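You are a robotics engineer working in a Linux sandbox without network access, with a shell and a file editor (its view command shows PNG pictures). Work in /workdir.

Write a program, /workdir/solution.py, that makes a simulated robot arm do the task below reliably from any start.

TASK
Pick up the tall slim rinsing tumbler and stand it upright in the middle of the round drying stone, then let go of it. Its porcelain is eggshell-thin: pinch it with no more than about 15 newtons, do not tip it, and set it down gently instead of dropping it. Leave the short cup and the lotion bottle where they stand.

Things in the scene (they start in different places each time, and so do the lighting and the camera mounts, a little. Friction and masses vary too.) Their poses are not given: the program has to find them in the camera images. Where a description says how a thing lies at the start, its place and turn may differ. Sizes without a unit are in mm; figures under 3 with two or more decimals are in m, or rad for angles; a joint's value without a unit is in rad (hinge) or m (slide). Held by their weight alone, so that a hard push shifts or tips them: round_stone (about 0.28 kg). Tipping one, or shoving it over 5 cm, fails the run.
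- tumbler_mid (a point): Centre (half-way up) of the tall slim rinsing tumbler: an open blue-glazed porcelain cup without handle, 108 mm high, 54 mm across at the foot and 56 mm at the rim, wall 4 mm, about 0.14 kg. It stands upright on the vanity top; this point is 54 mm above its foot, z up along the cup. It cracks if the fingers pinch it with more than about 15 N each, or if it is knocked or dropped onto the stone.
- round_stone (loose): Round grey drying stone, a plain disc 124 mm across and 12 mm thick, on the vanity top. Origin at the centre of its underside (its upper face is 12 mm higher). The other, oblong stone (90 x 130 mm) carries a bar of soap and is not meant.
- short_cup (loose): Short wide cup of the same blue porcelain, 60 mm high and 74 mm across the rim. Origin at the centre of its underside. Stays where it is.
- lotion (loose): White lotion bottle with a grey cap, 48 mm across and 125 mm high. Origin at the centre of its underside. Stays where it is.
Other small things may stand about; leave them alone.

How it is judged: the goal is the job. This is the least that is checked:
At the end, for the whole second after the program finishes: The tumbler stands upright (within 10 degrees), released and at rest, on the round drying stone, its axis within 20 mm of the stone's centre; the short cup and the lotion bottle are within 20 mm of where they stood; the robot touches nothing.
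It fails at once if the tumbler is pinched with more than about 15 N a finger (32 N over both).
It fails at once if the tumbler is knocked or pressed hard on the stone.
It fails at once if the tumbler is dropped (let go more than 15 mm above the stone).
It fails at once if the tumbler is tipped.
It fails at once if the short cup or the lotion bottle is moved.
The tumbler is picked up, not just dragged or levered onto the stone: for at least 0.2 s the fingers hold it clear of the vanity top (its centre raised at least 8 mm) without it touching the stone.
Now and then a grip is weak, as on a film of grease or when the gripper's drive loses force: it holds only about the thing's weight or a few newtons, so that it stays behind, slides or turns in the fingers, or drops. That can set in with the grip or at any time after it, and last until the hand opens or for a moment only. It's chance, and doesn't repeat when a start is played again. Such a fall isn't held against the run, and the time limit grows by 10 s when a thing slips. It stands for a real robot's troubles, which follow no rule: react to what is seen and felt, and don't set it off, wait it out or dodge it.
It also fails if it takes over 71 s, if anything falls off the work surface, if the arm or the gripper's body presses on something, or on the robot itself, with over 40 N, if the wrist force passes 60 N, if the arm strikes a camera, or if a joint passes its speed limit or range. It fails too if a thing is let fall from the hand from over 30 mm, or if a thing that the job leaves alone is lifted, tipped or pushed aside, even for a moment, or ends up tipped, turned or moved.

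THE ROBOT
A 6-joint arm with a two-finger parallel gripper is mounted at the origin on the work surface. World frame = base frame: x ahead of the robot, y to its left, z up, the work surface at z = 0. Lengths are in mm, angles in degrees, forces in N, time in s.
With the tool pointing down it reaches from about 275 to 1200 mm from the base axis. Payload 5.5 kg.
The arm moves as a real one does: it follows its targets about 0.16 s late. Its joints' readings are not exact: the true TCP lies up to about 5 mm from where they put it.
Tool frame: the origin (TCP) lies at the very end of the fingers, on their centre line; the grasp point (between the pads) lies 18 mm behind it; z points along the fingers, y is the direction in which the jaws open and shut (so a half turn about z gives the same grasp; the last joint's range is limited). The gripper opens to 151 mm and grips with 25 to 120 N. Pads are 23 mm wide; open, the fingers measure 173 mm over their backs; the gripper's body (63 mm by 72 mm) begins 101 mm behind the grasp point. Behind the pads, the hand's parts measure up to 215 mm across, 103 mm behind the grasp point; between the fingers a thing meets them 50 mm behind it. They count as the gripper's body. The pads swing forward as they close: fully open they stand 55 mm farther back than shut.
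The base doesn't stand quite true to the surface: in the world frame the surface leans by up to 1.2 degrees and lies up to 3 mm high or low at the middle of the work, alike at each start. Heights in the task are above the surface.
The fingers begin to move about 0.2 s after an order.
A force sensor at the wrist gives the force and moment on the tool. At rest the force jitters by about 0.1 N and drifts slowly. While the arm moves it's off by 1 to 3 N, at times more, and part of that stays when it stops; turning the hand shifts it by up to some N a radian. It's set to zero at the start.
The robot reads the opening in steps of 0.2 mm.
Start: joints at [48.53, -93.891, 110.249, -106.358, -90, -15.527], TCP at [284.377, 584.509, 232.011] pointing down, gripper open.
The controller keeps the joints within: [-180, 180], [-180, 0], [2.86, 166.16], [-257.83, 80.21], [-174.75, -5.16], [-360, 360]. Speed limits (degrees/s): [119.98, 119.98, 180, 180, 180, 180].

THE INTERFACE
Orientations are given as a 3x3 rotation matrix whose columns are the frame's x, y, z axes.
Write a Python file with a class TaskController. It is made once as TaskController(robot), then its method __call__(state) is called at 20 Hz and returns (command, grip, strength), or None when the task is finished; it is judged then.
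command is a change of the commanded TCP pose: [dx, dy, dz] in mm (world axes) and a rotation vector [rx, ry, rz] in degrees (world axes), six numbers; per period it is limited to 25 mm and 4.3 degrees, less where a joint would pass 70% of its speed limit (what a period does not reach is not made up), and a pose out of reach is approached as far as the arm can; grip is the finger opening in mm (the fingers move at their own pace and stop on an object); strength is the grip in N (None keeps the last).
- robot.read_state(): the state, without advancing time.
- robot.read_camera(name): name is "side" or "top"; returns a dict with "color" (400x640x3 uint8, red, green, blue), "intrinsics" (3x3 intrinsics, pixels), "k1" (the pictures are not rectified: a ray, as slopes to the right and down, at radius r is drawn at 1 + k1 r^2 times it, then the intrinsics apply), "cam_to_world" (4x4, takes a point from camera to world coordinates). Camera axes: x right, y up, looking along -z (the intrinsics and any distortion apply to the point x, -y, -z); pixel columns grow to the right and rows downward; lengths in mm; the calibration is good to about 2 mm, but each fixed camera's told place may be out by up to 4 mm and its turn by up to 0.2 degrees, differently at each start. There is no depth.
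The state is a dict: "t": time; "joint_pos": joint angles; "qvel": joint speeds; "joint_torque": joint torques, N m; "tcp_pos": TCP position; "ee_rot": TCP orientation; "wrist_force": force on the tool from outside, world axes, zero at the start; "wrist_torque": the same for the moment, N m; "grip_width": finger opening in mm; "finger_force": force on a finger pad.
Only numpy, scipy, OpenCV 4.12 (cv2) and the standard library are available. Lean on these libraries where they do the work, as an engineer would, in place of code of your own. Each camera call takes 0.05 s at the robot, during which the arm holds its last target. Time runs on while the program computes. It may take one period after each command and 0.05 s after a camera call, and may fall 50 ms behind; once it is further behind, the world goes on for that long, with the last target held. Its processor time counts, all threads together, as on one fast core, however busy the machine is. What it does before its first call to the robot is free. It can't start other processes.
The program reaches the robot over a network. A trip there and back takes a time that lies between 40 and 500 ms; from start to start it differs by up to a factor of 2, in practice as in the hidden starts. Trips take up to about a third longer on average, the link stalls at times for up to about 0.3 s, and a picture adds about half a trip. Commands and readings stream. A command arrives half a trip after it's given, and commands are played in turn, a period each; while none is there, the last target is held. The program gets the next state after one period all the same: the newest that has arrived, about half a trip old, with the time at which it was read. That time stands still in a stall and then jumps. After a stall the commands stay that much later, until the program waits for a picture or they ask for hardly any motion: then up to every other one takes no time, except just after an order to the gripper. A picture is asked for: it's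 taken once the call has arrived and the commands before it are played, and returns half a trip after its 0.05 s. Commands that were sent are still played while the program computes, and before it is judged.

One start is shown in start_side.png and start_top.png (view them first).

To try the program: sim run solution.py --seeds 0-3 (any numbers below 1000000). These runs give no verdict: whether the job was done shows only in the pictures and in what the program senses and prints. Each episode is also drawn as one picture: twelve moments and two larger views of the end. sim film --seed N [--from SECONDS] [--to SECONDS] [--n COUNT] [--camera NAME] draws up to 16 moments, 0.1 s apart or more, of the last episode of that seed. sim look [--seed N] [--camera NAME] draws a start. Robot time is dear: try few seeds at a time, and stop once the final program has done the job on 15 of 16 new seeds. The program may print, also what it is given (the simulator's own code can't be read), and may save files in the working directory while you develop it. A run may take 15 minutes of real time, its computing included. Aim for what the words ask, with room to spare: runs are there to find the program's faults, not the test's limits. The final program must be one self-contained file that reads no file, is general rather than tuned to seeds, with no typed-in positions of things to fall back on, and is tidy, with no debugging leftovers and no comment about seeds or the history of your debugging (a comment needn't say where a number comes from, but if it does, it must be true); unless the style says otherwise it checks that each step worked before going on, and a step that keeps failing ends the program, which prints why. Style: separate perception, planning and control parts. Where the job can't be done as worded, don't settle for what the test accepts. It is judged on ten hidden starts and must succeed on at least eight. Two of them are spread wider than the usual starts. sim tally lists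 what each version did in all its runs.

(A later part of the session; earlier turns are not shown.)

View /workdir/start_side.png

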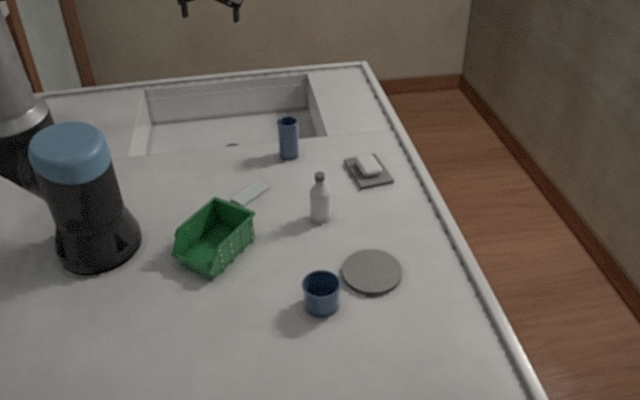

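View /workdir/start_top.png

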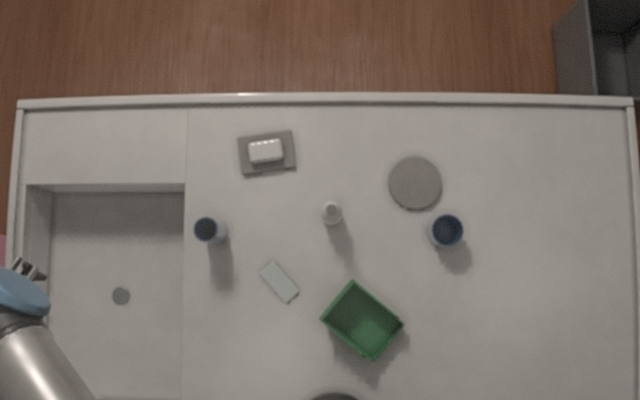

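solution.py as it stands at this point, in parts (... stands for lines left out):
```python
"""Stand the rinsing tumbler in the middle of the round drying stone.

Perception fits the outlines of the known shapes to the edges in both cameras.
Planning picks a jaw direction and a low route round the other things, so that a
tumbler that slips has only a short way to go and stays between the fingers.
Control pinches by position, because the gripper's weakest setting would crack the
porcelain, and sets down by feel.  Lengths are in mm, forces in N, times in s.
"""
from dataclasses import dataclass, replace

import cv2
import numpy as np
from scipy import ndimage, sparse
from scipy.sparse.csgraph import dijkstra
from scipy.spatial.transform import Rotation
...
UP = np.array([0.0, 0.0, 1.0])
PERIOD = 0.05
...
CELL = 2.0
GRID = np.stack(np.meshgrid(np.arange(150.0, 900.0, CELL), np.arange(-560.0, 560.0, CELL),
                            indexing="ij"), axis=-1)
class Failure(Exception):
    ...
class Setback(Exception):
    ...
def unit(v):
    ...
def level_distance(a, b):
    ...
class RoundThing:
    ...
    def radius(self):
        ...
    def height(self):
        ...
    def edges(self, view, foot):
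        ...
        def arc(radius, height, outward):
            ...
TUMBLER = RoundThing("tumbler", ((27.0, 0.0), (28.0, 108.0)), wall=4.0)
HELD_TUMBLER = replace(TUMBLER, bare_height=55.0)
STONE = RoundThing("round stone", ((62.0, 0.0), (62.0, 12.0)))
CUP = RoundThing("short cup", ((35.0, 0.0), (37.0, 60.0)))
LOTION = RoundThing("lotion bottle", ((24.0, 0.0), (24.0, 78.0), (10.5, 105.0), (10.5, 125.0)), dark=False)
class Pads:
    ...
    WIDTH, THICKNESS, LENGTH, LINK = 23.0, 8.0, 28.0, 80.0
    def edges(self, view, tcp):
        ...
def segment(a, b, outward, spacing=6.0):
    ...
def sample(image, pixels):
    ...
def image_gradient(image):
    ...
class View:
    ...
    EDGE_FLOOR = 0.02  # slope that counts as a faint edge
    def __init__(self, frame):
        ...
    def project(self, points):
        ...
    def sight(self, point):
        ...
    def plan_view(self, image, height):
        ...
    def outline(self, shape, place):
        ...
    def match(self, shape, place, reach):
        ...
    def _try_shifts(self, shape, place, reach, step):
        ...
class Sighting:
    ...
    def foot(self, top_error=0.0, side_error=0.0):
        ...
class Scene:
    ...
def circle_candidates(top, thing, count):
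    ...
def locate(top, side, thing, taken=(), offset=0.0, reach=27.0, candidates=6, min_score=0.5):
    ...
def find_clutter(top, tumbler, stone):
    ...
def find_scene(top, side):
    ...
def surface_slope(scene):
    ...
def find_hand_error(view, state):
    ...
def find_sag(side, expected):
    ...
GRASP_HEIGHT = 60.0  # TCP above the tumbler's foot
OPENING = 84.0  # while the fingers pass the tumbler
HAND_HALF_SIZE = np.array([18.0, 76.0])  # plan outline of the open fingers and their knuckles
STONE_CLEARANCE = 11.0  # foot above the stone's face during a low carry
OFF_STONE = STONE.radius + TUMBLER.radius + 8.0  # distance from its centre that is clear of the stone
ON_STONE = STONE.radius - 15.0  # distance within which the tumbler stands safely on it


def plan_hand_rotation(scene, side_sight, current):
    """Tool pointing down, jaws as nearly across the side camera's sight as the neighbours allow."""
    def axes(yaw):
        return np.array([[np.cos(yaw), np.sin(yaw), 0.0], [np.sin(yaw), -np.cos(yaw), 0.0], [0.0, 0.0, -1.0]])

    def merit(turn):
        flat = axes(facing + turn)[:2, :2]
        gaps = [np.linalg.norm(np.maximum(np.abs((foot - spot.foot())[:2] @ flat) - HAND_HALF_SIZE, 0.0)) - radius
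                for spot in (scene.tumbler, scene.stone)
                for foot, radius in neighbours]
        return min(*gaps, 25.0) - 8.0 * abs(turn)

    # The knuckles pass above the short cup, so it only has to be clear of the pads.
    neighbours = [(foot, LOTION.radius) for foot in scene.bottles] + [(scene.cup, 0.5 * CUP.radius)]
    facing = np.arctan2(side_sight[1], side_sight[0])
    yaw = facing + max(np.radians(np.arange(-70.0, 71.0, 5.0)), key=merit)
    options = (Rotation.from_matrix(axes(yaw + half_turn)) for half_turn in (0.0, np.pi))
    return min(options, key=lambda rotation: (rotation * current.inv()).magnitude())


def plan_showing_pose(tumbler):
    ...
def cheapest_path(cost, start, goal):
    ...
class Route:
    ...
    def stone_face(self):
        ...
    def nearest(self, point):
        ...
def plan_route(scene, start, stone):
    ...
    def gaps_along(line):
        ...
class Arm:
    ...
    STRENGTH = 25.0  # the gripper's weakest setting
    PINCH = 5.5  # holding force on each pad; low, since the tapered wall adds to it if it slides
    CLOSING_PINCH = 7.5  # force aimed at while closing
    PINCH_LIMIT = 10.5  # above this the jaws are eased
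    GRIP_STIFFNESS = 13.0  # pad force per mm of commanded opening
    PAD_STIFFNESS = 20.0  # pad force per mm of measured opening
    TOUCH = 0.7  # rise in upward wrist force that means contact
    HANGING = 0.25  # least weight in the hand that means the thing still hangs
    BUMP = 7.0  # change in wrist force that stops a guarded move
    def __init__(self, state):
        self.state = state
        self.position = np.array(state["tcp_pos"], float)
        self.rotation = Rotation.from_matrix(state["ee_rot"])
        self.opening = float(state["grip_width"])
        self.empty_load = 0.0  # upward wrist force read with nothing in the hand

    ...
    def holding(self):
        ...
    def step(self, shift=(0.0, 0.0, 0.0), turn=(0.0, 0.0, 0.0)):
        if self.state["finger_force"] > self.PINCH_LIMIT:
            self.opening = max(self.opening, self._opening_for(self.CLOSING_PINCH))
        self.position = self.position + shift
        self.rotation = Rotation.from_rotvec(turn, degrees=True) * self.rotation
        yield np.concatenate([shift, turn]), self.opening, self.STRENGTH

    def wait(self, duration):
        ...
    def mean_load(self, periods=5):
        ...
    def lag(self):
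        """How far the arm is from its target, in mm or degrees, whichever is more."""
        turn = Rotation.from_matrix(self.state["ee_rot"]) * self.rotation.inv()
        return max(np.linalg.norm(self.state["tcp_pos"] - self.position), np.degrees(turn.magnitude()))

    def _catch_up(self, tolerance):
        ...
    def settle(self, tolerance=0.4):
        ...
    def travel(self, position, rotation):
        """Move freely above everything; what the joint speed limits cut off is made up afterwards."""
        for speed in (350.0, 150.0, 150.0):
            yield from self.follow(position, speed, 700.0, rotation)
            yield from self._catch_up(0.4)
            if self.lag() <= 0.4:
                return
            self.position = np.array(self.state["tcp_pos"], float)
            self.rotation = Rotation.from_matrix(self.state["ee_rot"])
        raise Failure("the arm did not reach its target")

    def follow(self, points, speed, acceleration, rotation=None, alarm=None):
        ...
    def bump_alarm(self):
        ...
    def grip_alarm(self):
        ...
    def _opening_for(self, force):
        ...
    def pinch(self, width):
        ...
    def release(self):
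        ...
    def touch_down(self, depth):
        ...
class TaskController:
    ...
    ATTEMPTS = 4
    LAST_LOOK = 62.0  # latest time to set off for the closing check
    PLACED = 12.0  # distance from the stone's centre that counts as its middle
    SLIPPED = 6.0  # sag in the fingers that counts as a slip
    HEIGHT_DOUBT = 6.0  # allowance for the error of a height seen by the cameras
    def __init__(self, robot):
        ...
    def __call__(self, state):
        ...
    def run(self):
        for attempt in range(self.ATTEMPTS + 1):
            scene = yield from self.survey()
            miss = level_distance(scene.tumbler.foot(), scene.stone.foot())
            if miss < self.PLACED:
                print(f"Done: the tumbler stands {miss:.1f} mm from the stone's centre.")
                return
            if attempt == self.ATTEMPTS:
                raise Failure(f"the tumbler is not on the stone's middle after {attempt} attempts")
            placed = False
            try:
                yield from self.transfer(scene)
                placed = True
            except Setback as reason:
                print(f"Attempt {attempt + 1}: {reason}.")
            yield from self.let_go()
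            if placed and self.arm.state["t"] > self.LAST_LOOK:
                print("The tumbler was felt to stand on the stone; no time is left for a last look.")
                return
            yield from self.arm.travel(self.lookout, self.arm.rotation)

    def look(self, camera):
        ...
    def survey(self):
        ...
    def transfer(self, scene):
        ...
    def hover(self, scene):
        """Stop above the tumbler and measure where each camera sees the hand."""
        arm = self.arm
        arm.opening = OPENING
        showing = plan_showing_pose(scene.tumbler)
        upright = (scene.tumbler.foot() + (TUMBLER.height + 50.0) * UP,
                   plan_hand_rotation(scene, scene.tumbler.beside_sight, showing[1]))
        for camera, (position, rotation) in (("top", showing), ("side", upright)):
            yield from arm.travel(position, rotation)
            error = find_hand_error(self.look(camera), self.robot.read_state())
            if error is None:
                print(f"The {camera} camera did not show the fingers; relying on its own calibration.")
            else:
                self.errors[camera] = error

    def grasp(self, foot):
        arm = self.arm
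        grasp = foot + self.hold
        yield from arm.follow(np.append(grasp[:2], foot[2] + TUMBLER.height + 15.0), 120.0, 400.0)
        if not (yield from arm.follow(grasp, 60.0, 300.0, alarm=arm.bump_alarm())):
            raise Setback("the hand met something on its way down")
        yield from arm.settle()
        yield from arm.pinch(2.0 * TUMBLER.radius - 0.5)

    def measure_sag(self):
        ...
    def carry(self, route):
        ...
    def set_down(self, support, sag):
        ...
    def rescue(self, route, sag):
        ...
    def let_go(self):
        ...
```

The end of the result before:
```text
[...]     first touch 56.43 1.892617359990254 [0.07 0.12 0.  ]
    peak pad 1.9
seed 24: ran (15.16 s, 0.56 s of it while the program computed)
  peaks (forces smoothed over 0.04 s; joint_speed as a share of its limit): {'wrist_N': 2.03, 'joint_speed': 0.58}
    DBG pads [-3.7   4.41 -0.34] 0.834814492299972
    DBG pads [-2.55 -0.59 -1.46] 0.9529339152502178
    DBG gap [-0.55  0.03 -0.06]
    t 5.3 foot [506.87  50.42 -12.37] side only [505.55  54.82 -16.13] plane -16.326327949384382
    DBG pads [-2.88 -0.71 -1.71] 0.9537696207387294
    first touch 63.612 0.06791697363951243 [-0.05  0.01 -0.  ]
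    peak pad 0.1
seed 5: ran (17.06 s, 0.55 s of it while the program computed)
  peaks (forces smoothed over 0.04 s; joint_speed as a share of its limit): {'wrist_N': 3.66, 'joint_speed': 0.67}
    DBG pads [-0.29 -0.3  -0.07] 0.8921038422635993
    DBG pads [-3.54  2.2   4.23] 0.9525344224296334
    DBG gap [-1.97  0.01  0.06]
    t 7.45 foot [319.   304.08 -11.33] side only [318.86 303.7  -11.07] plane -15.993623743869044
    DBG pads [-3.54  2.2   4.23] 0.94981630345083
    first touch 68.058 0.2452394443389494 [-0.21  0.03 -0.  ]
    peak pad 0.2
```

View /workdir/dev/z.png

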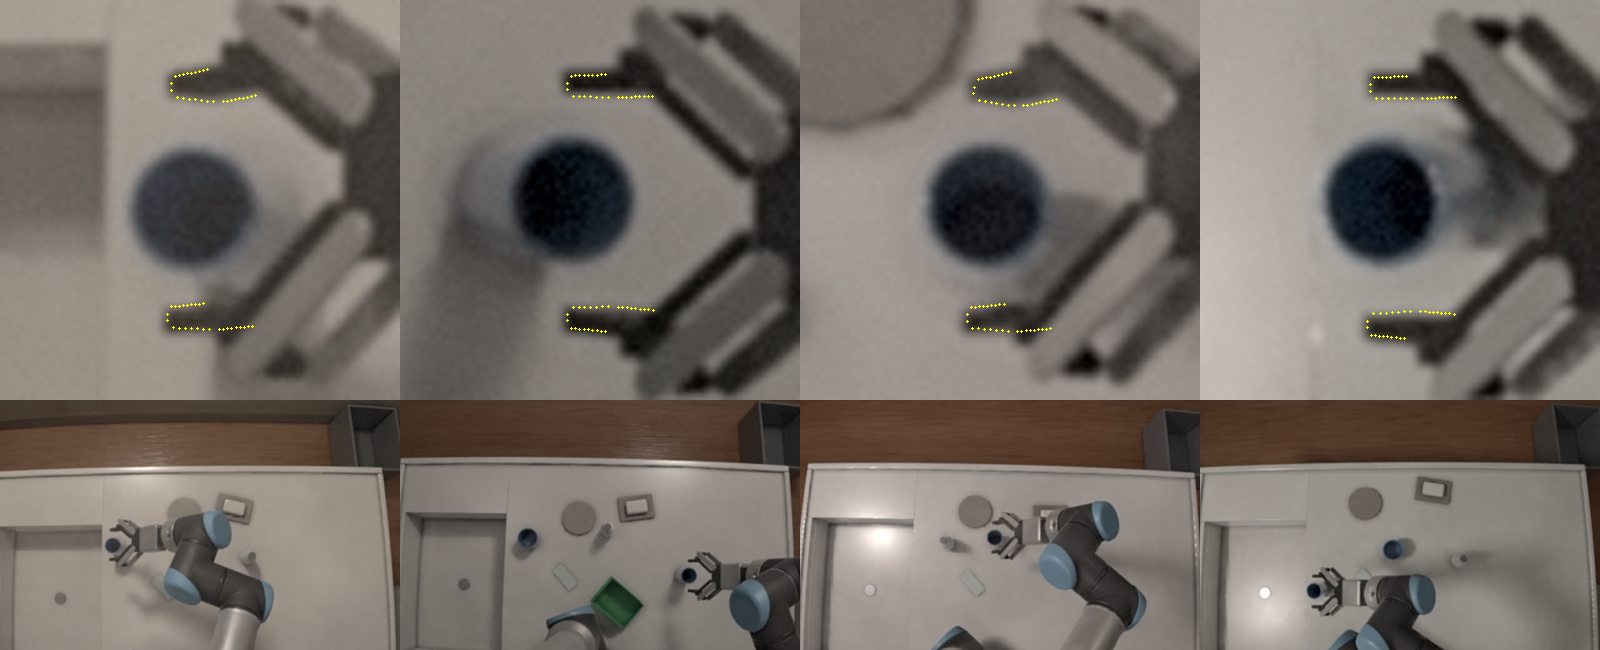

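```bash
cd /workdir; cat > dev/q.py <<'E'
import sys,pickle,io,contextlib;sys.path.insert(0,'.')
from solution import *
truth={21:295.38-4.8,14:-302.69,24:50.42-4,5:304.08-6,1:-216.85-.5}
def run(tag):
    r=[];z=[]
    for s,y in truth.items():
        L,P=pickle.load(open(f'dev/rt{s}.pkl','rb'))
        with contextlib.redirect_stdout(io.StringIO()):
            sc=find_scene(View(P[0][1]),View(P[1][1]));e=[find_hand_error(View(p[1]),p[2]) for p in P[2:4]];f=sc.tumbler.foot(*e)
        r.append(f[1]-y);z.append(f[2]-.007*f[0]-.008*f[1])
    print(tag,np.array(r),np.array(z))
run('log')
oi=View.__init__
for p in (1,2):
  def ini(s,f):
    oi(s,f);g=cv2.GaussianBlur((f['color'].astype(np.float32)@np.float32([.6,.3,.1])+12)**p,(0,0),.8)
    s.gradient=image_gradient(g)/cv2.GaussianBlur(g,(0,0),8)[...,None]/p
  View.__init__=ini;run('pow%d'%p)
E
python3 dev/q.py
```

```text
log [ 4.8 -0.   4.   6.   0.5] [-13.5  -11.58 -16.33 -15.99 -11.8 ]
pow1 [ 4.48 -0.19  4.24  4.78  0.75] [-13.36  -9.86 -15.46 -14.75 -12.16]
pow2 [ 3.71 -0.12  3.89  4.    0.86] [-12.67  -9.59 -13.83 -14.1  -11.6 ]
```

```bash
cd /workdir; cp solution.py dev/with_prints.py; sed -i '/DBG/d' solution.py; python3 - <<'E'
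s=open('solution.py').read()
def rep(a,b):
    global s
    assert s.count(a)==1,a
    s=s.replace(a,b)
rep('''"""Move freely above everything; what the joint speed limits cut off is made up afterwards."""''','''"""Move above everything, making up what the joint speed limits cut off; returns whether it got there."""''')
rep('''            if self.lag() <= 0.4:
                return
''','''            if self.lag() <= 0.4:
                return True
''')
rep('''["ee_rot"])
        raise Failure("the arm did not reach its target")''','''["ee_rot"])
        return False''')
i=s.index("        showing = plan_showing_pose");j=s.index("    def grasp(")
s=s[:i]+'''        position, rotation = plan_showing_pose(scene.tumbler)
        if (yield from arm.travel(position, rotation)):
            self.measure_camera_error("top")
        rotation = plan_hand_rotation(scene, rotation)
        if not (yield from arm.travel(scene.tumbler.foot() + (TUMBLER.height + 50.0) * UP, rotation)):
            raise Failure("the arm cannot reach the tumbler")
        self.measure_camera_error("side")

    def measure_camera_error(self, camera):
        error = find_hand_error(self.look(camera), self.robot.read_state())
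        if error is None:
            print(f"The {camera} camera did not show the fingers; relying on its own calibration.")
        else:
            self.errors[camera] = error

'''+s[j:]
rep("def plan_hand_rotation(scene, side_sight, current)","def plan_hand_rotation(scene, current)")
rep("np.arctan2(side_sight[1], side_sight[0])","np.arctan2(scene.tumbler.beside_sight[1], scene.tumbler.beside_sight[0])")
rep('''        if self.state["finger_force"] > self.PINCH_LIMIT:''','''        """One period; whatever else goes on, a pinch that has grown too hard is eased."""
        self.hardest_pinch = max(self.hardest_pinch, self.state["finger_force"])
        if self.state["finger_force"] > self.PINCH_LIMIT:''')
rep("        self.empty_load = 0.0 ","        self.hardest_pinch = 0.0\n        self.empty_load = 0.0 ")
rep('''from the stone's centre.")''','''from the stone's centre; "
                      f"the hardest pinch was {self.arm.hardest_pinch:.1f} N a finger.")''')
rep('''Perception fits the outlines of the known shapes to the edges in both cameras.
''','''Perception fits the outlines of the known shapes to the edges in both cameras, and
those of the finger pads too, which takes out each camera's error against the hand.
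''')
open('solution.py','w').write(s)
E
sed -n '285,$p' solution.py; awk 'length>120' solution.py; python3 -m pyflakes solution.py
```

```text

def surface_slope(scene):
    """Rise of the vanity top per mm along x and y: a weighted fit that leans towards level."""
    tumbler, stone = scene.tumbler.foot(), scene.stone.foot()
    if level_distance(tumbler, stone) < STONE.radius:
        tumbler = tumbler - STONE.height * UP
    feet = np.array([tumbler, scene.cup, stone]) - tumbler
    doubt = np.array([[1.2], [1.2], [3.0]])  # shadows blur the thin stone's outline
    rows = np.vstack([np.column_stack([feet[:, :2], np.ones(3)]) / doubt, np.eye(2, 3) / np.radians(0.6)])
    return np.linalg.lstsq(rows, np.append(feet[:, 2:] / doubt, [0.0, 0.0]), rcond=None)[0][:2]


def find_hand_error(view, state):
    """How far from the reported TCP a camera sees the open hand, or None if it is not seen."""
    seen, score = view.match(Pads(state["ee_rot"], state["grip_width"]), state["tcp_pos"], 13.5)
    return seen - state["tcp_pos"] if score > 0.45 else None


def find_sag(side, expected):
    """How far the tumbler hangs below the `expected` foot, or None if it is not seen near there."""
    seen, score = side.match(HELD_TUMBLER, expected - 10.0 * UP, 21.0)
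    sight = side.sight(expected)
    right = unit(np.cross(sight, UP))
    upward = np.cross(right, sight)
    if score < 0.35 or abs((seen - expected) @ right) > 12.0:
        return None
    return float((expected - seen) @ upward / upward[2])


# ------------------------------------------------------------------------------------
# Planning
# ------------------------------------------------------------------------------------

GRASP_HEIGHT = 60.0  # TCP above the tumbler's foot
OPENING = 84.0  # while the fingers pass the tumbler
HAND_HALF_SIZE = np.array([18.0, 76.0])  # plan outline of the open fingers and their knuckles
STONE_CLEARANCE = 11.0  # foot above the stone's face during a low carry
OFF_STONE = STONE.radius + TUMBLER.radius + 8.0  # distance from its centre that is clear of the stone
ON_STONE = STONE.radius - 15.0  # distance within which the tumbler stands safely on it


def plan_hand_rotation(scene, current):
    """Tool pointing down, jaws as nearly across the side camera's sight as the neighbours allow."""
    def axes(yaw):
        return np.array([[np.cos(yaw), np.sin(yaw), 0.0], [np.sin(yaw), -np.cos(yaw), 0.0], [0.0, 0.0, -1.0]])

    def merit(turn):
        flat = axes(facing + turn)[:2, :2]
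        gaps = [np.linalg.norm(np.maximum(np.abs((foot - spot.foot())[:2] @ flat) - HAND_HALF_SIZE, 0.0)) - radius
                for spot in (scene.tumbler, scene.stone)
                for foot, radius in neighbours]
        return min(*gaps, 25.0) - 8.0 * abs(turn)

    # The knuckles pass above the short cup, so it only has to be clear of the pads.
    neighbours = [(foot, LOTION.radius) for foot in scene.bottles] + [(scene.cup, 0.5 * CUP.radius)]
    facing = np.arctan2(scene.tumbler.beside_sight[1], scene.tumbler.beside_sight[0])
    yaw = facing + max(np.radians(np.arange(-70.0, 71.0, 5.0)), key=merit)
    options = (Rotation.from_matrix(axes(yaw + half_turn)) for half_turn in (0.0, np.pi))
    return min(options, key=lambda rotation: (rotation * current.inv()).magnitude())


def plan_showing_pose(tumbler):
    """A pose that shows the top camera both pads, one on each side of the tumbler's rim.

    The hand leans about its jaw axis, so that the wrist is out of the line of sight.
    """
    sight = tumbler.above_sight
    position = tumbler.foot() + TUMBLER.height * UP - 60.0 * sight
    jaws = np.array([1.0, 0.0, 0.0])
    fingers = Rotation.from_rotvec(35.0 * jaws, degrees=True).apply(unit(sight * [0.0, 1.0, 1.0]))
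    return position, Rotation.from_matrix(np.column_stack([np.cross(jaws, fingers), jaws, fingers]))


def cheapest_path(cost, start, goal):
    """Grid indices of the cheapest 8-connected path."""
    index = np.arange(cost.size).reshape(cost.shape)
    pairs = ((index[:-1], index[1:], 1.0), (index[:, :-1], index[:, 1:], 1.0),
             (index[:-1, :-1], index[1:, 1:], np.sqrt(2.0)), (index[:-1, 1:], index[1:, :-1], np.sqrt(2.0)))
    heads, tails = (np.concatenate([pair[i].ravel() for pair in pairs]) for i in (0, 1))
    lengths = np.concatenate([np.full(a.size, length) for a, _, length in pairs])
    graph = sparse.csr_matrix((lengths * (cost.flat[heads] + cost.flat[tails]), (heads, tails)), (cost.size,) * 2)
    _, previous = dijkstra(graph, directed=False, indices=index[goal], return_predecessors=True)
    path = [index[start]]
    while previous[path[-1]] >= 0:
        path.append(previous[path[-1]])
    return np.unravel_index(path, cost.shape)


@dataclass
class Route:
    """The way of the tumbler's foot from above its place to above the stone's centre."""
    points: np.ndarray
    surface: np.ndarray  # height of the vanity top under each point
    free: np.ndarray  # whether the tumbler could be stood on the vanity top there

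    @property
    def stone_face(self):
        return self.surface[-1] + STONE.height

    def nearest(self, point):
        return int(np.argmin(level_distance(self.points, point)))


def plan_route(scene, start, stone):
    """A low route round the other things; a straight one over them if there is no way through."""
    gap = np.minimum.reduce([
        ndimage.distance_transform_edt(~scene.solid) * CELL,
        level_distance(GRID, scene.cup) - CUP.radius,
        *(level_distance(GRID, foot) - LOTION.radius - 15.0 for foot in scene.bottles),  # room for the hand
        np.linalg.norm(GRID, axis=-1) - 250.0,  # the arm cannot work close to its base
    ]) - TUMBLER.radius
    near_marks = ndimage.distance_transform_edt(~scene.marked) * CELL < TUMBLER.radius + 5.0
    cost = (1.0 + 0.7 * near_marks + 2.0 * (level_distance(GRID, stone) < OFF_STONE)
            + (np.maximum(35.0 - gap, 0.0) / 12.0) ** 2 + 200.0 * (gap < 8.0))
    coarse = GRID[::3, ::3]
    ends = [np.unravel_index(np.argmin(level_distance(coarse, end)), coarse.shape[:2]) for end in (start, stone)]
    plan = coarse[cheapest_path(cost[::3, ::3], *ends)]
    plan = ndimage.gaussian_filter1d(plan, 2.0, axis=0, mode="nearest")
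    plan = np.vstack([start[:2], plan[1:-1], stone[:2]])

    def gaps_along(line):
        return ndimage.map_coordinates(gap, ((line - GRID[0, 0]) / CELL).T, order=1, mode="nearest")

    gaps = gaps_along(plan)
    lift = STONE.height + STONE_CLEARANCE
    if gaps.min() < min(8.0, gaps[0] - 2.0, gaps[-1] - 2.0):
        plan = np.linspace(start[:2], stone[:2], len(plan))
        gaps, lift = gaps_along(plan), LOTION.height + 25.0
    base = start[2] - STONE.height * (level_distance(start, stone) < STONE.radius)
    surface = base + (plan - start[:2]) @ surface_slope(scene)
    free = (gaps > 5.0) & (level_distance(plan, stone) > OFF_STONE)
    free[0] = True
    return Route(np.column_stack([plan, surface + lift]), surface, free)


# ------------------------------------------------------------------------------------
# Control
# ------------------------------------------------------------------------------------

class Arm:
    """Motion and grip primitives.  Each is a generator that yields one command per period."""

    STRENGTH = 25.0  # the gripper's weakest setting
    PINCH = 5.5  # holding force on each pad; low, since the tapered wall adds to it if it slides
    CLOSING_PINCH = 7.5  # force aimed at while closing
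    PINCH_LIMIT = 10.5  # above this the jaws are eased
    GRIP_STIFFNESS = 13.0  # pad force per mm of commanded opening
    PAD_STIFFNESS = 20.0  # pad force per mm of measured opening
    TOUCH = 0.7  # rise in upward wrist force that means contact
    HANGING = 0.25  # least weight in the hand that means the thing still hangs
    BUMP = 7.0  # change in wrist force that stops a guarded move

    def __init__(self, state):
        self.state = state
        self.position = np.array(state["tcp_pos"], float)
        self.rotation = Rotation.from_matrix(state["ee_rot"])
        self.opening = float(state["grip_width"])
        self.hardest_pinch = 0.0
        self.empty_load = 0.0  # upward wrist force read with nothing in the hand

    @property
    def holding(self):
        return self.state["finger_force"] > 0.3

    def step(self, shift=(0.0, 0.0, 0.0), turn=(0.0, 0.0, 0.0)):
        """One period; whatever else goes on, a pinch that has grown too hard is eased."""
        self.hardest_pinch = max(self.hardest_pinch, self.state["finger_force"])
        if self.state["finger_force"] > self.PINCH_LIMIT:
            self.opening = max(self.opening, self._opening_for(self.CLOSING_PINCH))
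        self.position = self.position + shift
        self.rotation = Rotation.from_rotvec(turn, degrees=True) * self.rotation
        yield np.concatenate([shift, turn]), self.opening, self.STRENGTH

    def wait(self, duration):
        end = self.state["t"] + duration
        while self.state["t"] < end:
            yield from self.step()

    def mean_load(self, periods=5):
        """The upward wrist force, averaged while standing still."""
        readings = []
        for _ in range(periods):
            yield from self.step()
            readings.append(self.state["wrist_force"][2])
        return float(np.mean(readings))

    def lag(self):
        """How far the arm is from its target, in mm or degrees, whichever is more."""
        turn = Rotation.from_matrix(self.state["ee_rot"]) * self.rotation.inv()
        return max(np.linalg.norm(self.state["tcp_pos"] - self.position), np.degrees(turn.magnitude()))

    def _catch_up(self, tolerance):
        end = self.state["t"] + 2.0
        while self.lag() > tolerance and self.state["t"] < end:
            yield from self.step()

    def settle(self, tolerance=0.4):
        """Wait until the arm has reached its target."""
        yield from self._catch_up(tolerance)
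        if self.lag() > 4.0:
            raise Failure("the arm did not reach its target")

    def travel(self, position, rotation):
        """Move above everything, making up what the joint speed limits cut off; returns whether it got there."""
        for speed in (350.0, 150.0, 150.0):
            yield from self.follow(position, speed, 700.0, rotation)
            yield from self._catch_up(0.4)
            if self.lag() <= 0.4:
                return True
            self.position = np.array(self.state["tcp_pos"], float)
            self.rotation = Rotation.from_matrix(self.state["ee_rot"])
        return False

    def follow(self, points, speed, acceleration, rotation=None, alarm=None):
        """Move through `points`, braking early if `alarm()` turns true; returns whether it got there."""
        points = np.vstack([self.position, points])
        marks = np.append(0.0, np.cumsum(np.linalg.norm(np.diff(points, axis=0), axis=1)))
        length = max(marks[-1], 1e-6)
        turn = np.zeros(3) if rotation is None else (rotation * self.rotation.inv()).as_rotvec(degrees=True)
        per_degree = length / max(np.linalg.norm(turn), 1e-6)
        speed, acceleration = min(speed, 45.0 * per_degree), min(acceleration, 120.0 * per_degree)
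        done, pace, alarmed = 0.0, 0.0, False
        while done < length:
            alarmed = alarmed or (alarm is not None and alarm())
            if alarmed:
                pace -= 3.0 * acceleration * PERIOD
                if pace <= 0.0:
                    return False
            else:
                pace = min(speed, pace + acceleration * PERIOD, np.sqrt(2.0 * acceleration * (length - done)))
            reached = min(done + pace * PERIOD, length)
            target = np.array([np.interp(reached, marks, column) for column in points.T])
            yield from self.step(target - self.position, turn * (reached - done) / length)
            done = reached
        return not alarmed

    def bump_alarm(self):
        """A test for the wrist force having changed from its present value."""
        start = np.array(self.state["wrist_force"])
        return lambda: np.linalg.norm(self.state["wrist_force"] - start) > self.BUMP

    def grip_alarm(self):
        """A test for a bump or a change of the pinch, which a sliding tapered wall also causes."""
        start, bumped = self.state["finger_force"], self.bump_alarm()
        return lambda: abs(self.state["finger_force"] - start) > 1.2 or bumped()

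    def _opening_for(self, force):
        """The commanded opening that puts `force` on what is between the pads now."""
        unloaded = self.state["grip_width"] + self.state["finger_force"] / self.PAD_STIFFNESS
        return unloaded - force / self.GRIP_STIFFNESS

    def pinch(self, width):
        """Close on a thing about `width` across.

        On the last stretch the order never leads the measured opening by more than the
        wanted squeeze, so late readings slow the jaws down but cannot overload the thing.
        """
        self.empty_load = (yield from self.mean_load())
        near = width + 2.5
        while self.opening > near and self.state["finger_force"] < 1.5:
            self.opening = max(self.opening - (1.5 if self.opening > width + 16.0 else 0.4), near)
            yield from self.step()
        narrowest, moved_at = np.inf, self.state["t"]
        while self.state["finger_force"] < self.PINCH:
            if self.state["grip_width"] < narrowest:
                narrowest, moved_at = self.state["grip_width"], self.state["t"]
            if narrowest < width - 4.0:
                raise Setback("the fingers closed without finding the tumbler's full width")
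            if self.state["t"] > moved_at + 2.0:
                raise Setback("the pinch did not build up")
            self.opening = min(self.opening, max(self.opening - 0.1, self._opening_for(self.CLOSING_PINCH)))
            yield from self.step()
        yield from self.wait(0.55)
        for _ in range(3):  # ease back to the holding force, in steps because the drive has play
            excess = self.state["finger_force"] - self.PINCH
            if excess < 1.0:
                break
            self.opening += excess / self.GRIP_STIFFNESS
            yield from self.wait(0.6)

    def release(self):
        """Ease the pinch off, then open fully clear of the tumbler."""
        for _ in range(6):
            self.opening = min(self.opening + 0.25, OPENING)
            yield from self.step()
        self.opening = OPENING
        end = self.state["t"] + 3.0
        while self.state["grip_width"] < OPENING - 2.0:
            if self.state["t"] > end:
                raise Failure("the fingers do not open")
            yield from self.step()

    def touch_down(self, depth):
        """Creep down by at most `depth` until the held thing stands; returns whether that was felt.

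        The target never leads the measured position by much, which bounds the contact force
        even when the link stalls.
        """
        yield from self.settle(0.25)
        hanging = yield from self.mean_load()
        if hanging > self.empty_load - self.HANGING:
            return True
        lowest, end = self.position[2] - depth, self.state["t"] + depth + 3.0
        touches = 0
        while self.position[2] > lowest and self.state["t"] < end:
            if self.state["wrist_force"][2] - hanging > self.TOUCH:
                yield from self.step(min(self.state["tcp_pos"][2] - self.position[2] - 0.12, 1.0) * UP)
                yield from self.wait(0.45)
                touches += 1
                # A weak grip slides and keeps no pressure, so a repeated touch counts as well.
                if (yield from self.mean_load(3)) - hanging > self.TOUCH or touches == 3:
                    return True
            lead = self.state["tcp_pos"][2] - self.position[2]
            yield from self.step(-np.clip(0.8 - lead, 0.0, 0.09) * UP)
        return False


class TaskController:
    """Look, pick, carry, set down and look again, until the tumbler is seen standing in place."""

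    ATTEMPTS = 4
    LAST_LOOK = 62.0  # latest time to set off for the closing check
    PLACED = 12.0  # distance from the stone's centre that counts as its middle
    SLIPPED = 6.0  # sag in the fingers that counts as a slip
    HEIGHT_DOUBT = 6.0  # allowance for the error of a height seen by the cameras

    def __init__(self, robot):
        self.robot = robot
        self.arm = Arm(robot.read_state())
        self.lookout = self.arm.position.copy()  # where the arm starts, clear of both views
        self.errors = {"top": np.zeros(3), "side": np.zeros(3)}  # of each camera against the hand
        self.hold = GRASP_HEIGHT * UP  # TCP relative to the held tumbler's foot
        self.job = self.run()

    def __call__(self, state):
        self.arm.state = state
        try:
            return next(self.job, None)
        except (Failure, Setback) as reason:
            print(f"Stopped: {reason}.")
            return None

    def run(self):
        for attempt in range(self.ATTEMPTS + 1):
            scene = yield from self.survey()
            miss = level_distance(scene.tumbler.foot(), scene.stone.foot())
            if miss < self.PLACED:
                print(f"Done: the tumbler stands {miss:.1f} mm from the stone's centre; "
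                      f"the hardest pinch was {self.arm.hardest_pinch:.1f} N a finger.")
                return
            if attempt == self.ATTEMPTS:
                raise Failure(f"the tumbler is not on the stone's middle after {attempt} attempts")
            placed = False
            try:
                yield from self.transfer(scene)
                placed = True
            except Setback as reason:
                print(f"Attempt {attempt + 1}: {reason}.")
            yield from self.let_go()
            if placed and self.arm.state["t"] > self.LAST_LOOK:
                print("The tumbler was felt to stand on the stone; no time is left for a last look.")
                return
            yield from self.arm.travel(self.lookout, self.arm.rotation)

    def look(self, camera):
        return View(self.robot.read_camera(camera))

    def survey(self):
        for _ in range(2):
            try:
                return find_scene(self.look("top"), self.look("side"))
            except Setback as reason:
                print(f"Looking again: {reason}.")
                yield from self.arm.wait(0.3)
        return find_scene(self.look("top"), self.look("side"))

    def transfer(self, scene):
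        yield from self.hover(scene)
        start, stone = (seen.foot(self.errors["top"], self.errors["side"]) for seen in (scene.tumbler, scene.stone))
        route = plan_route(scene, start, stone)
        yield from self.grasp(start)
        sag, steady = yield from self.carry(route)
        if steady:
            yield from self.set_down(route.stone_face, sag)
        else:
            yield from self.rescue(route, sag)
            raise Setback("the tumbler slipped in the fingers")

    def hover(self, scene):
        """Stop above the tumbler and measure where each camera sees the hand."""
        arm = self.arm
        arm.opening = OPENING
        position, rotation = plan_showing_pose(scene.tumbler)
        if (yield from arm.travel(position, rotation)):
            self.measure_camera_error("top")
        rotation = plan_hand_rotation(scene, rotation)
        if not (yield from arm.travel(scene.tumbler.foot() + (TUMBLER.height + 50.0) * UP, rotation)):
            raise Failure("the arm cannot reach the tumbler")
        self.measure_camera_error("side")

    def measure_camera_error(self, camera):
        error = find_hand_error(self.look(camera), self.robot.read_state())
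        if error is None:
            print(f"The {camera} camera did not show the fingers; relying on its own calibration.")
        else:
            self.errors[camera] = error

    def grasp(self, foot):
        arm = self.arm
        grasp = foot + self.hold
        yield from arm.follow(np.append(grasp[:2], foot[2] + TUMBLER.height + 15.0), 120.0, 400.0)
        if not (yield from arm.follow(grasp, 60.0, 300.0, alarm=arm.bump_alarm())):
            raise Setback("the hand met something on its way down")
        yield from arm.settle()
        yield from arm.pinch(2.0 * TUMBLER.radius - 0.5)

    def measure_sag(self):
        return find_sag(self.look("side"), self.arm.position - self.hold + self.errors["side"])

    def carry(self, route):
        """Lift and follow the route, checking the hold after the lift, before the stone and above it.

        Returns the tumbler's sag in the fingers and whether the hold stayed good.
        """
        arm = self.arm
        pinch = arm.state["finger_force"]
        before_stone = int(np.flatnonzero(level_distance(route.points, route.points[-1]) > OFF_STONE).max(initial=0))
        index, alarms = 0, 0
        for stop in sorted({0, before_stone, len(route.points) - 1}):
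            arrived = False
            while not arrived:
                arrived = yield from arm.follow(route.points[index:stop + 1] + self.hold,
                                                75.0 if stop else 40.0, 200.0, alarm=arm.grip_alarm())
                yield from arm.settle(1.0)
                alarms += not arrived
                sag = self.measure_sag()
                if sag is None:  # hidden from the camera: after an alarm, assume that it slid all the way
                    sag = STONE.height + STONE_CLEARANCE if alarms else 0.0
                if sag > self.SLIPPED or arm.state["finger_force"] < 0.6 * pinch or alarms > 3:
                    return sag, False
                index = min(route.nearest(arm.position) + 1, stop)
        return sag, True

    def set_down(self, support, sag):
        """Lower the tumbler onto a face at about height `support`, until it is felt to stand."""
        arm = self.arm
        standing = support + self.hold[2]  # TCP height at which an unslipped tumbler stands
        near = standing + max(sag, 0.0) + self.HEIGHT_DOUBT
        # A tumbler that has slid far may lean too, which hides part of its sag: then only creep.
        if arm.holding and sag <= self.SLIPPED and near < arm.position[2]:
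            yield from arm.follow(np.append(arm.position[:2], near), 40.0, 150.0, alarm=arm.grip_alarm())
        for _ in range(4):
            depth = min(2.0 * self.HEIGHT_DOUBT, arm.position[2] - standing + 2.0 * self.HEIGHT_DOUBT)
            if not arm.holding or (yield from arm.touch_down(depth)):
                return
        raise Failure("the tumbler did not come to stand where the surface was seen")

    def rescue(self, route, sag):
        """Stand a slipping tumbler on the nearest level spot, so that it can be gripped afresh."""
        arm = self.arm
        index = route.nearest(arm.position)
        foot = arm.position - self.hold - sag * UP
        from_centre = level_distance(foot, route.points[-1])
        above_stone = foot[2] > route.stone_face + 4.0
        on_vanity = foot[2] < route.surface[index] + 5.0
        level_here = route.free[index] or on_vanity or (from_centre < ON_STONE and not above_stone)
        if arm.holding and not level_here:
            if from_centre < (OFF_STONE if above_stone else STONE.radius):
                way = route.points[index:]
            else:
                way = route.points[np.flatnonzero(route.free[:index + 1])[-1]:index + 1][::-1]
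            yield from arm.follow(way + self.hold, 50.0, 200.0, alarm=arm.bump_alarm())
            yield from arm.settle(1.0)
            index, sag = route.nearest(arm.position), max(sag, self.measure_sag() or sag)
        over_stone = level_distance(arm.position, route.points[-1]) < STONE.radius
        yield from self.set_down(route.stone_face if over_stone else route.surface[index], sag)

    def let_go(self):
        """Open the hand and rise straight up, clear of everything."""
        arm = self.arm
        yield from arm.release()
        yield from arm.follow(np.append(arm.position[:2], self.lookout[2] - 40.0), 200.0, 400.0)
```

```bash
cd /workdir; python3 - <<'E'
s=open('solution.py').read()
def rep(a,b):
    global s
    assert s.count(a)==1,a
    s=s.replace(a,b)
rep('''        near = standing + max(sag, 0.0) + self.HEIGHT_DOUBT
        # A tumbler that has slid far may lean too, which hides part of its sag: then only creep.
        if arm.holding and sag <= self.SLIPPED and near < arm.position[2]:
''','''        near = standing + max(sag, 0.0) + self.HEIGHT_DOUBT
        if slipped:
            near += self.HIDDEN_SAG
        if arm.holding and near < arm.position[2]:
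''')
rep("def set_down(self, support, sag):","def set_down(self, support, sag, slipped=False):")
rep("route.surface[index], sag)","route.surface[index], sag, slipped=True)")
rep("    HEIGHT_DOUBT =","    PINCH_DRIFT = 1.8  # lasting change of the pinch that counts as a slip\n    HIDDEN_SAG = 12.0  # sag that the camera may miss when a slipped tumbler leans\n    HEIGHT_DOUBT =")
rep('arm.state["finger_force"] < 0.6 * pinch or','abs(arm.state["finger_force"] - pinch) > self.PINCH_DRIFT or')
rep("        self.hold = GRASP_HEIGHT * UP  # TCP relative to the held tumbler's foot\n","")
rep("GRASP_HEIGHT = 60.0  # TCP above the tumbler's foot","HOLD = 60.0 * UP  # TCP relative to the held tumbler's foot")
s=s.replace("self.hold[2]","HOLD[2]").replace("self.hold ","HOLD ").replace("self.hold,","HOLD,").replace("self.hold\n","HOLD\n")
open('solution.py','w').write(s)
E
grep -n 'self.hold\b' solution.py; sim run solution.py --seeds 100-107 | grep -v -e drawn -e printed | sed 's/(forces.*limit)//'
```

```text
seed 100: ran (39.89 s, 1.02 s of it while the program computed)
  peaks : {'wrist_N': 4.01, 'joint_speed': 0.6}
    Done: the tumbler stands 3.1 mm from the stone's centre; the hardest pinch was 8.7 N a finger.
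seed 101: ran (37.36 s, 1.07 s of it while the program computed)
  peaks : {'wrist_N': 3.85, 'joint_speed': 0.57}
    Done: the tumbler stands 3.9 mm from the stone's centre; the hardest pinch was 8.5 N a finger.
seed 102: ran (37.28 s, 1.02 s of it while the program computed)
  peaks : {'wrist_N': 5.95, 'joint_speed': 0.53}
    Done: the tumbler stands 2.4 mm from the stone's centre; the hardest pinch was 8.0 N a finger.
seed 103: ran (35.51 s, 0.97 s of it while the program computed)
  peaks : {'wrist_N': 6.7, 'joint_speed': 0.68}
    Done: the tumbler stands 0.4 mm from the stone's centre; the hardest pinch was 7.9 N a finger.
seed 104: ran (35.65 s, 1.02 s of it while the program computed)
  peaks : {'wrist_N': 5.32, 'joint_speed': 0.58}
    Done: the tumbler stands 1.2 mm from the stone's centre; the hardest pinch was 8.1 N a finger.
seed 105: ran (41.78 s, 1.0 s of it while the program computed)
  peaks : {'wrist_N': 6.57, 'joint_speed': 0.63}
    Done: the tumbler stands 3.3 mm from the stone's centre; the hardest pinch was 10.3 N a finger.
seed 106: ran (31.6 s, 1.02 s of it while the program computed)
  peaks : {'wrist_N': 4.86, 'joint_speed': 0.57}
    Done: the tumbler stands 3.2 mm from the stone's centre; the hardest pinch was 8.1 N a finger.
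seed 107: ran (39.19 s, 0.98 s of it while the program computed)
  peaks : {'wrist_N': 4.48, 'joint_speed': 0.59}
    Done: the tumbler stands 2.4 mm from the stone's centre; the hardest pinch was 8.2 N a finger.
8 run
```

```bash
cd /workdir; sim run solution.py --seeds 108-115 | grep -v -e printed | sed 's/(forces.*limit)//'; sim tally | tail -4
```

```text
seed 108: ran (35.85 s, 1.03 s of it while the program computed)
  peaks : {'wrist_N': 4.26, 'joint_speed': 0.66}
    Done: the tumbler stands 1.5 mm from the stone's centre; the hardest pinch was 7.9 N a finger.
seed 109: ran (40.43 s, 1.11 s of it while the program computed)
  peaks : {'wrist_N': 3.61, 'joint_speed': 0.59}
    Done: the tumbler stands 4.0 mm from the stone's centre; the hardest pinch was 8.0 N a finger.
seed 110: ran (40.85 s, 1.04 s of it while the program computed)
  peaks : {'wrist_N': 4.51, 'joint_speed': 0.69}
    Done: the tumbler stands 5.1 mm from the stone's centre; the hardest pinch was 10.1 N a finger.
seed 111: ran (33.0 s, 1.02 s of it while the program computed)
  peaks : {'wrist_N': 5.98, 'joint_speed': 0.63}
    Done: the tumbler stands 2.6 mm from the stone's centre; the hardest pinch was 8.1 N a finger.
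seed 112: ran (36.27 s, 1.07 s of it while the program computed)
  peaks : {'wrist_N': 3.85, 'joint_speed': 0.67}
    Done: the tumbler stands 3.2 mm from the stone's centre; the hardest pinch was 8.6 N a finger.
seed 113: ran (37.42 s, 1.01 s of it while the program computed)
  peaks : {'wrist_N': 5.74, 'joint_speed': 0.58}
    Done: the tumbler stands 1.9 mm from the stone's centre; the hardest pinch was 7.6 N a finger.
seed 114: ran (42.53 s, 1.07 s of it while the program computed)
  peaks : {'wrist_N': 4.32, 'joint_speed': 0.53}
    Done: the tumbler stands 3.8 mm from the stone's centre; the hardest pinch was 8.5 N a finger.
seed 115: ran (37.76 s, 0.98 s of it while the program computed)
  peaks : {'wrist_N': 5.77, 'joint_speed': 0.7}
    Done: the tumbler stands 3.4 mm from the stone's centre; the hardest pinch was 8.1 N a finger.
seed 108 drawn, picture: /workdir/pics/film_77_108.png
seed 109 drawn, picture: /workdir/pics/film_77_109.png
seed 110 drawn, picture: /workdir/pics/film_77_110.png
seed 111 drawn, picture: /workdir/pics/film_77_111.png
seed 112 drawn, picture: /workdir/pics/film_77_112.png
seed 113 drawn, picture: /workdir/pics/film_77_113.png
seed 114 drawn, picture: /workdir/pics/film_77_114.png
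seed 115 drawn, picture: /workdir/pics/film_77_115.png
8 run
version 18, dev/w.py: 1 runs, on seeds 14; peak wrist force 7 N, highest fall 0 mm, largest shift of a thing to be left alone 0 mm
version 19, dev/w.py: 4 runs, on seeds 1,14,21,24; peak wrist force 2 N, highest fall 0 mm, largest shift of a thing to be left alone 0 mm
version 20, dev/w.py: 3 runs, on seeds 5,14,24; peak wrist force 4 N, highest fall 0 mm, largest shift of a thing to be left alone 0 mm
version 21, solution.py as it stands: 16 runs, on seeds 100-115; peak wrist force 7 N, highest fall 0 mm, largest shift of a thing to be left alone 0 mm
```

```bash
cd /workdir; sim tally | cut -c1-170; python3 - <<'E'
import pickle;from solution import *
d=pickle.load(open('dev/s10.pkl','rb'));sc=find_scene(View(d['top']),View(d['side']));r=plan_route(sc,sc.tumbler.foot(),sc.stone.foot())
for idx in (0,20,len(r.points)-14,len(r.points)-10,len(r.points)-1):
  for sag in (1,7,11):
    st=dict(d['st'],tcp_pos=r.points[idx]+HOLD,finger_force=5.,grip_width=55.,wrist_force=np.array([0,0,-1.4]))
    class R: read_state=lambda s:st
    c=TaskController(R());c.measure_sag=lambda:sag;c.job=c.rescue(r,sag);peak=0
    while (o:=c(st)) is not None:
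        p=st['tcp_pos']+o[0][:3];dist=level_distance(p,r.points[-1])
        pen=(r.stone_face if dist<88 else r.surface[r.nearest(p)])-(p[2]-60-sag)
        st=dict(st,t=st['t']+.05,tcp_pos=p,wrist_force=np.array([0,0,-1.4+15*max(pen,0)]));peak=max(peak,st['wrist_force'][2])
    print(idx,sag,'t %.1f from centre %.0f gap %.2f peak %.1f'%(st['t'],dist,-pen,peak))
E
rm -rf __pycache__; grep -c -i -e dbg -e seed solution.py
```

View /workdir/pics/film_77_110.png

```text
versions 1-9: 45 runs
version 10, dev/w.py: 1 runs, on seeds 10; peak wrist force 5 N, highest fall 0 mm, largest shift of a thing to be left alone 0 mm
version 11, dev/w.py: 1 runs, on seeds 13; peak wrist force 25 N, highest fall 0 mm, largest shift of a thing to be left alone 0 mm
version 12, dev/w.py: 1 runs, on seeds 4; peak wrist force 5 N, highest fall 1 mm, largest shift of a thing to be left alone 0 mm
version 13, dev/w.py: 1 runs, on seeds 0; peak wrist force 6 N, highest fall 0 mm, largest shift of a thing to be left alone 0 mm
version 14, dev/w.py: 1 runs, on seeds 13; peak wrist force 9 N, highest fall 7 mm, largest shift of a thing to be left alone 0 mm
version 15, dev/w.py: 1 runs, on seeds 9; peak wrist force 8 N, highest fall 0 mm, largest shift of a thing to be left alone 0 mm
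version 16, dev/w.py: 1 runs, on seeds 14; peak wrist force 5 N, highest fall 1 mm, largest shift of a thing to be left alone 0 mm
version 17, dev/w.py: 1 runs, on seeds 21; peak wrist force 6 N, highest fall 0 mm, largest shift of a thing to be left alone 0 mm
version 18, dev/w.py: 1 runs, on seeds 14; peak wrist force 7 N, highest fall 0 mm, largest shift of a thing to be left alone 0 mm
version 19, dev/w.py: 4 runs, on seeds 1,14,21,24; peak wrist force 2 N, highest fall 0 mm, largest shift of a thing to be left alone 0 mm
version 20, dev/w.py: 3 runs, on seeds 5,14,24; peak wrist force 4 N, highest fall 0 mm, largest shift of a thing to be left alone 0 mm
version 21, solution.py as it stands: 16 runs, on seeds 100-115; peak wrist force 7 N, highest fall 0 mm, largest shift of a thing to be left alone 0 mm
0 1 t 11.5 from centre 339 gap -0.21 peak 1.8
0 7 t 10.1 from centre 339 gap -0.23 peak 2.1
0 11 t 7.9 from centre 339 gap -0.27 peak 2.7
20 1 t 11.5 from centre 241 gap -0.21 peak 1.8
20 7 t 10.1 from centre 241 gap -0.23 peak 2.1
20 11 t 7.9 from centre 241 gap -0.27 peak 2.7
43 1 t 8.4 from centre 0 gap -0.20 peak 1.6
43 7 t 5.1 from centre 0 gap -0.17 peak 1.2
43 11 t 8.4 from centre 100 gap -0.27 peak 2.7
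47 1 t 7.8 from centre 0 gap -0.20 peak 1.6
47 7 t 4.5 from centre 0 gap -0.17 peak 1.2
47 11 t 2.3 from centre 0 gap -0.21 peak 1.8
56 1 t 6.6 from centre 0 gap -0.20 peak 1.6
56 7 t 3.2 from centre 0 gap -0.17 peak 1.2
56 11 t 1.0 from centre 0 gap -0.21 peak 1.8
0
```

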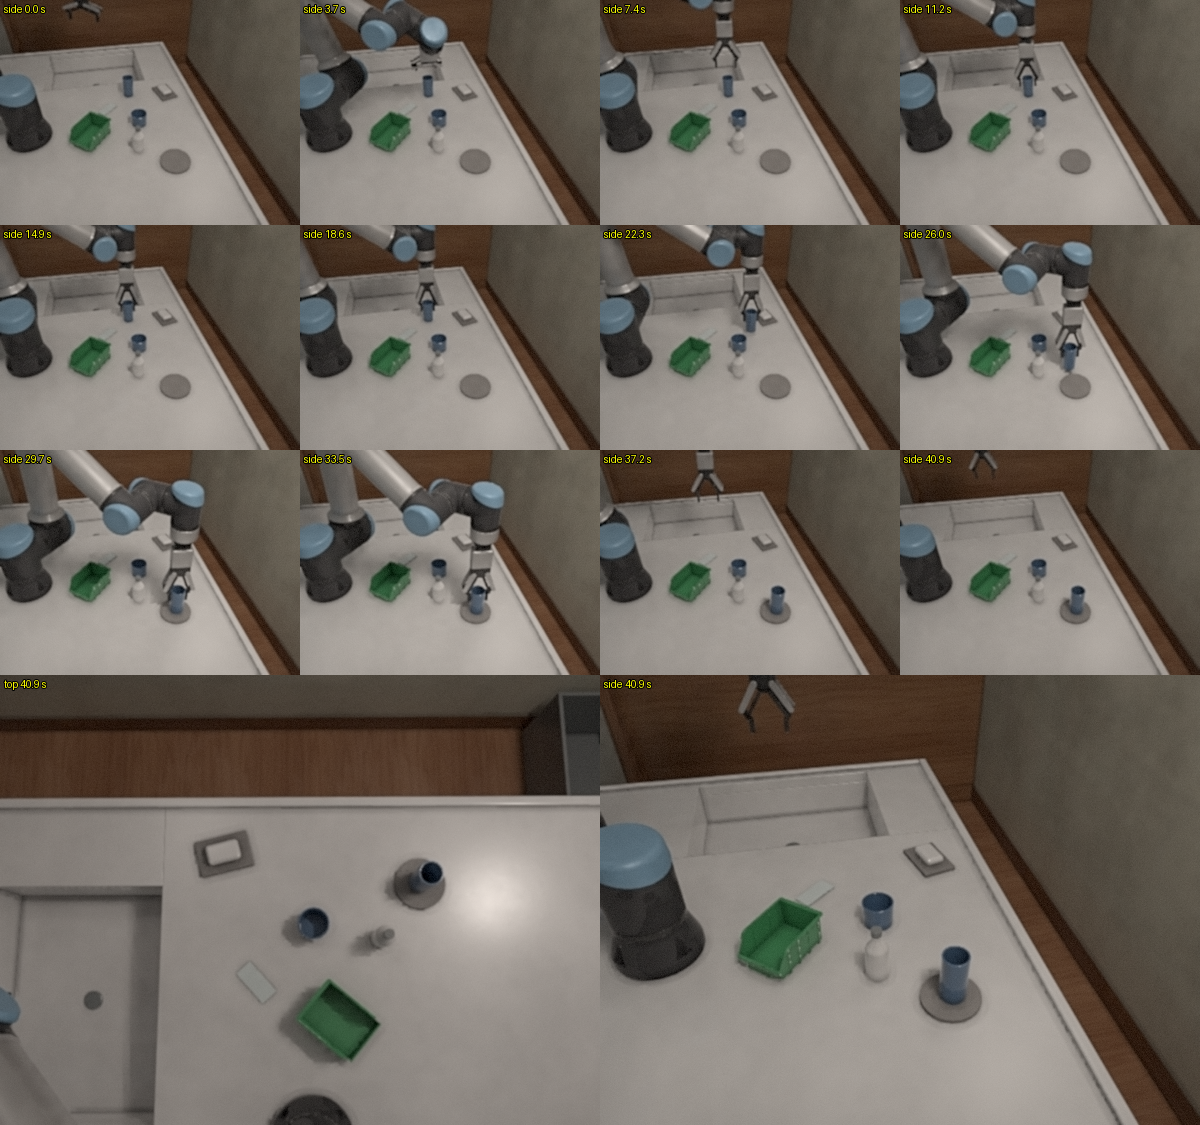

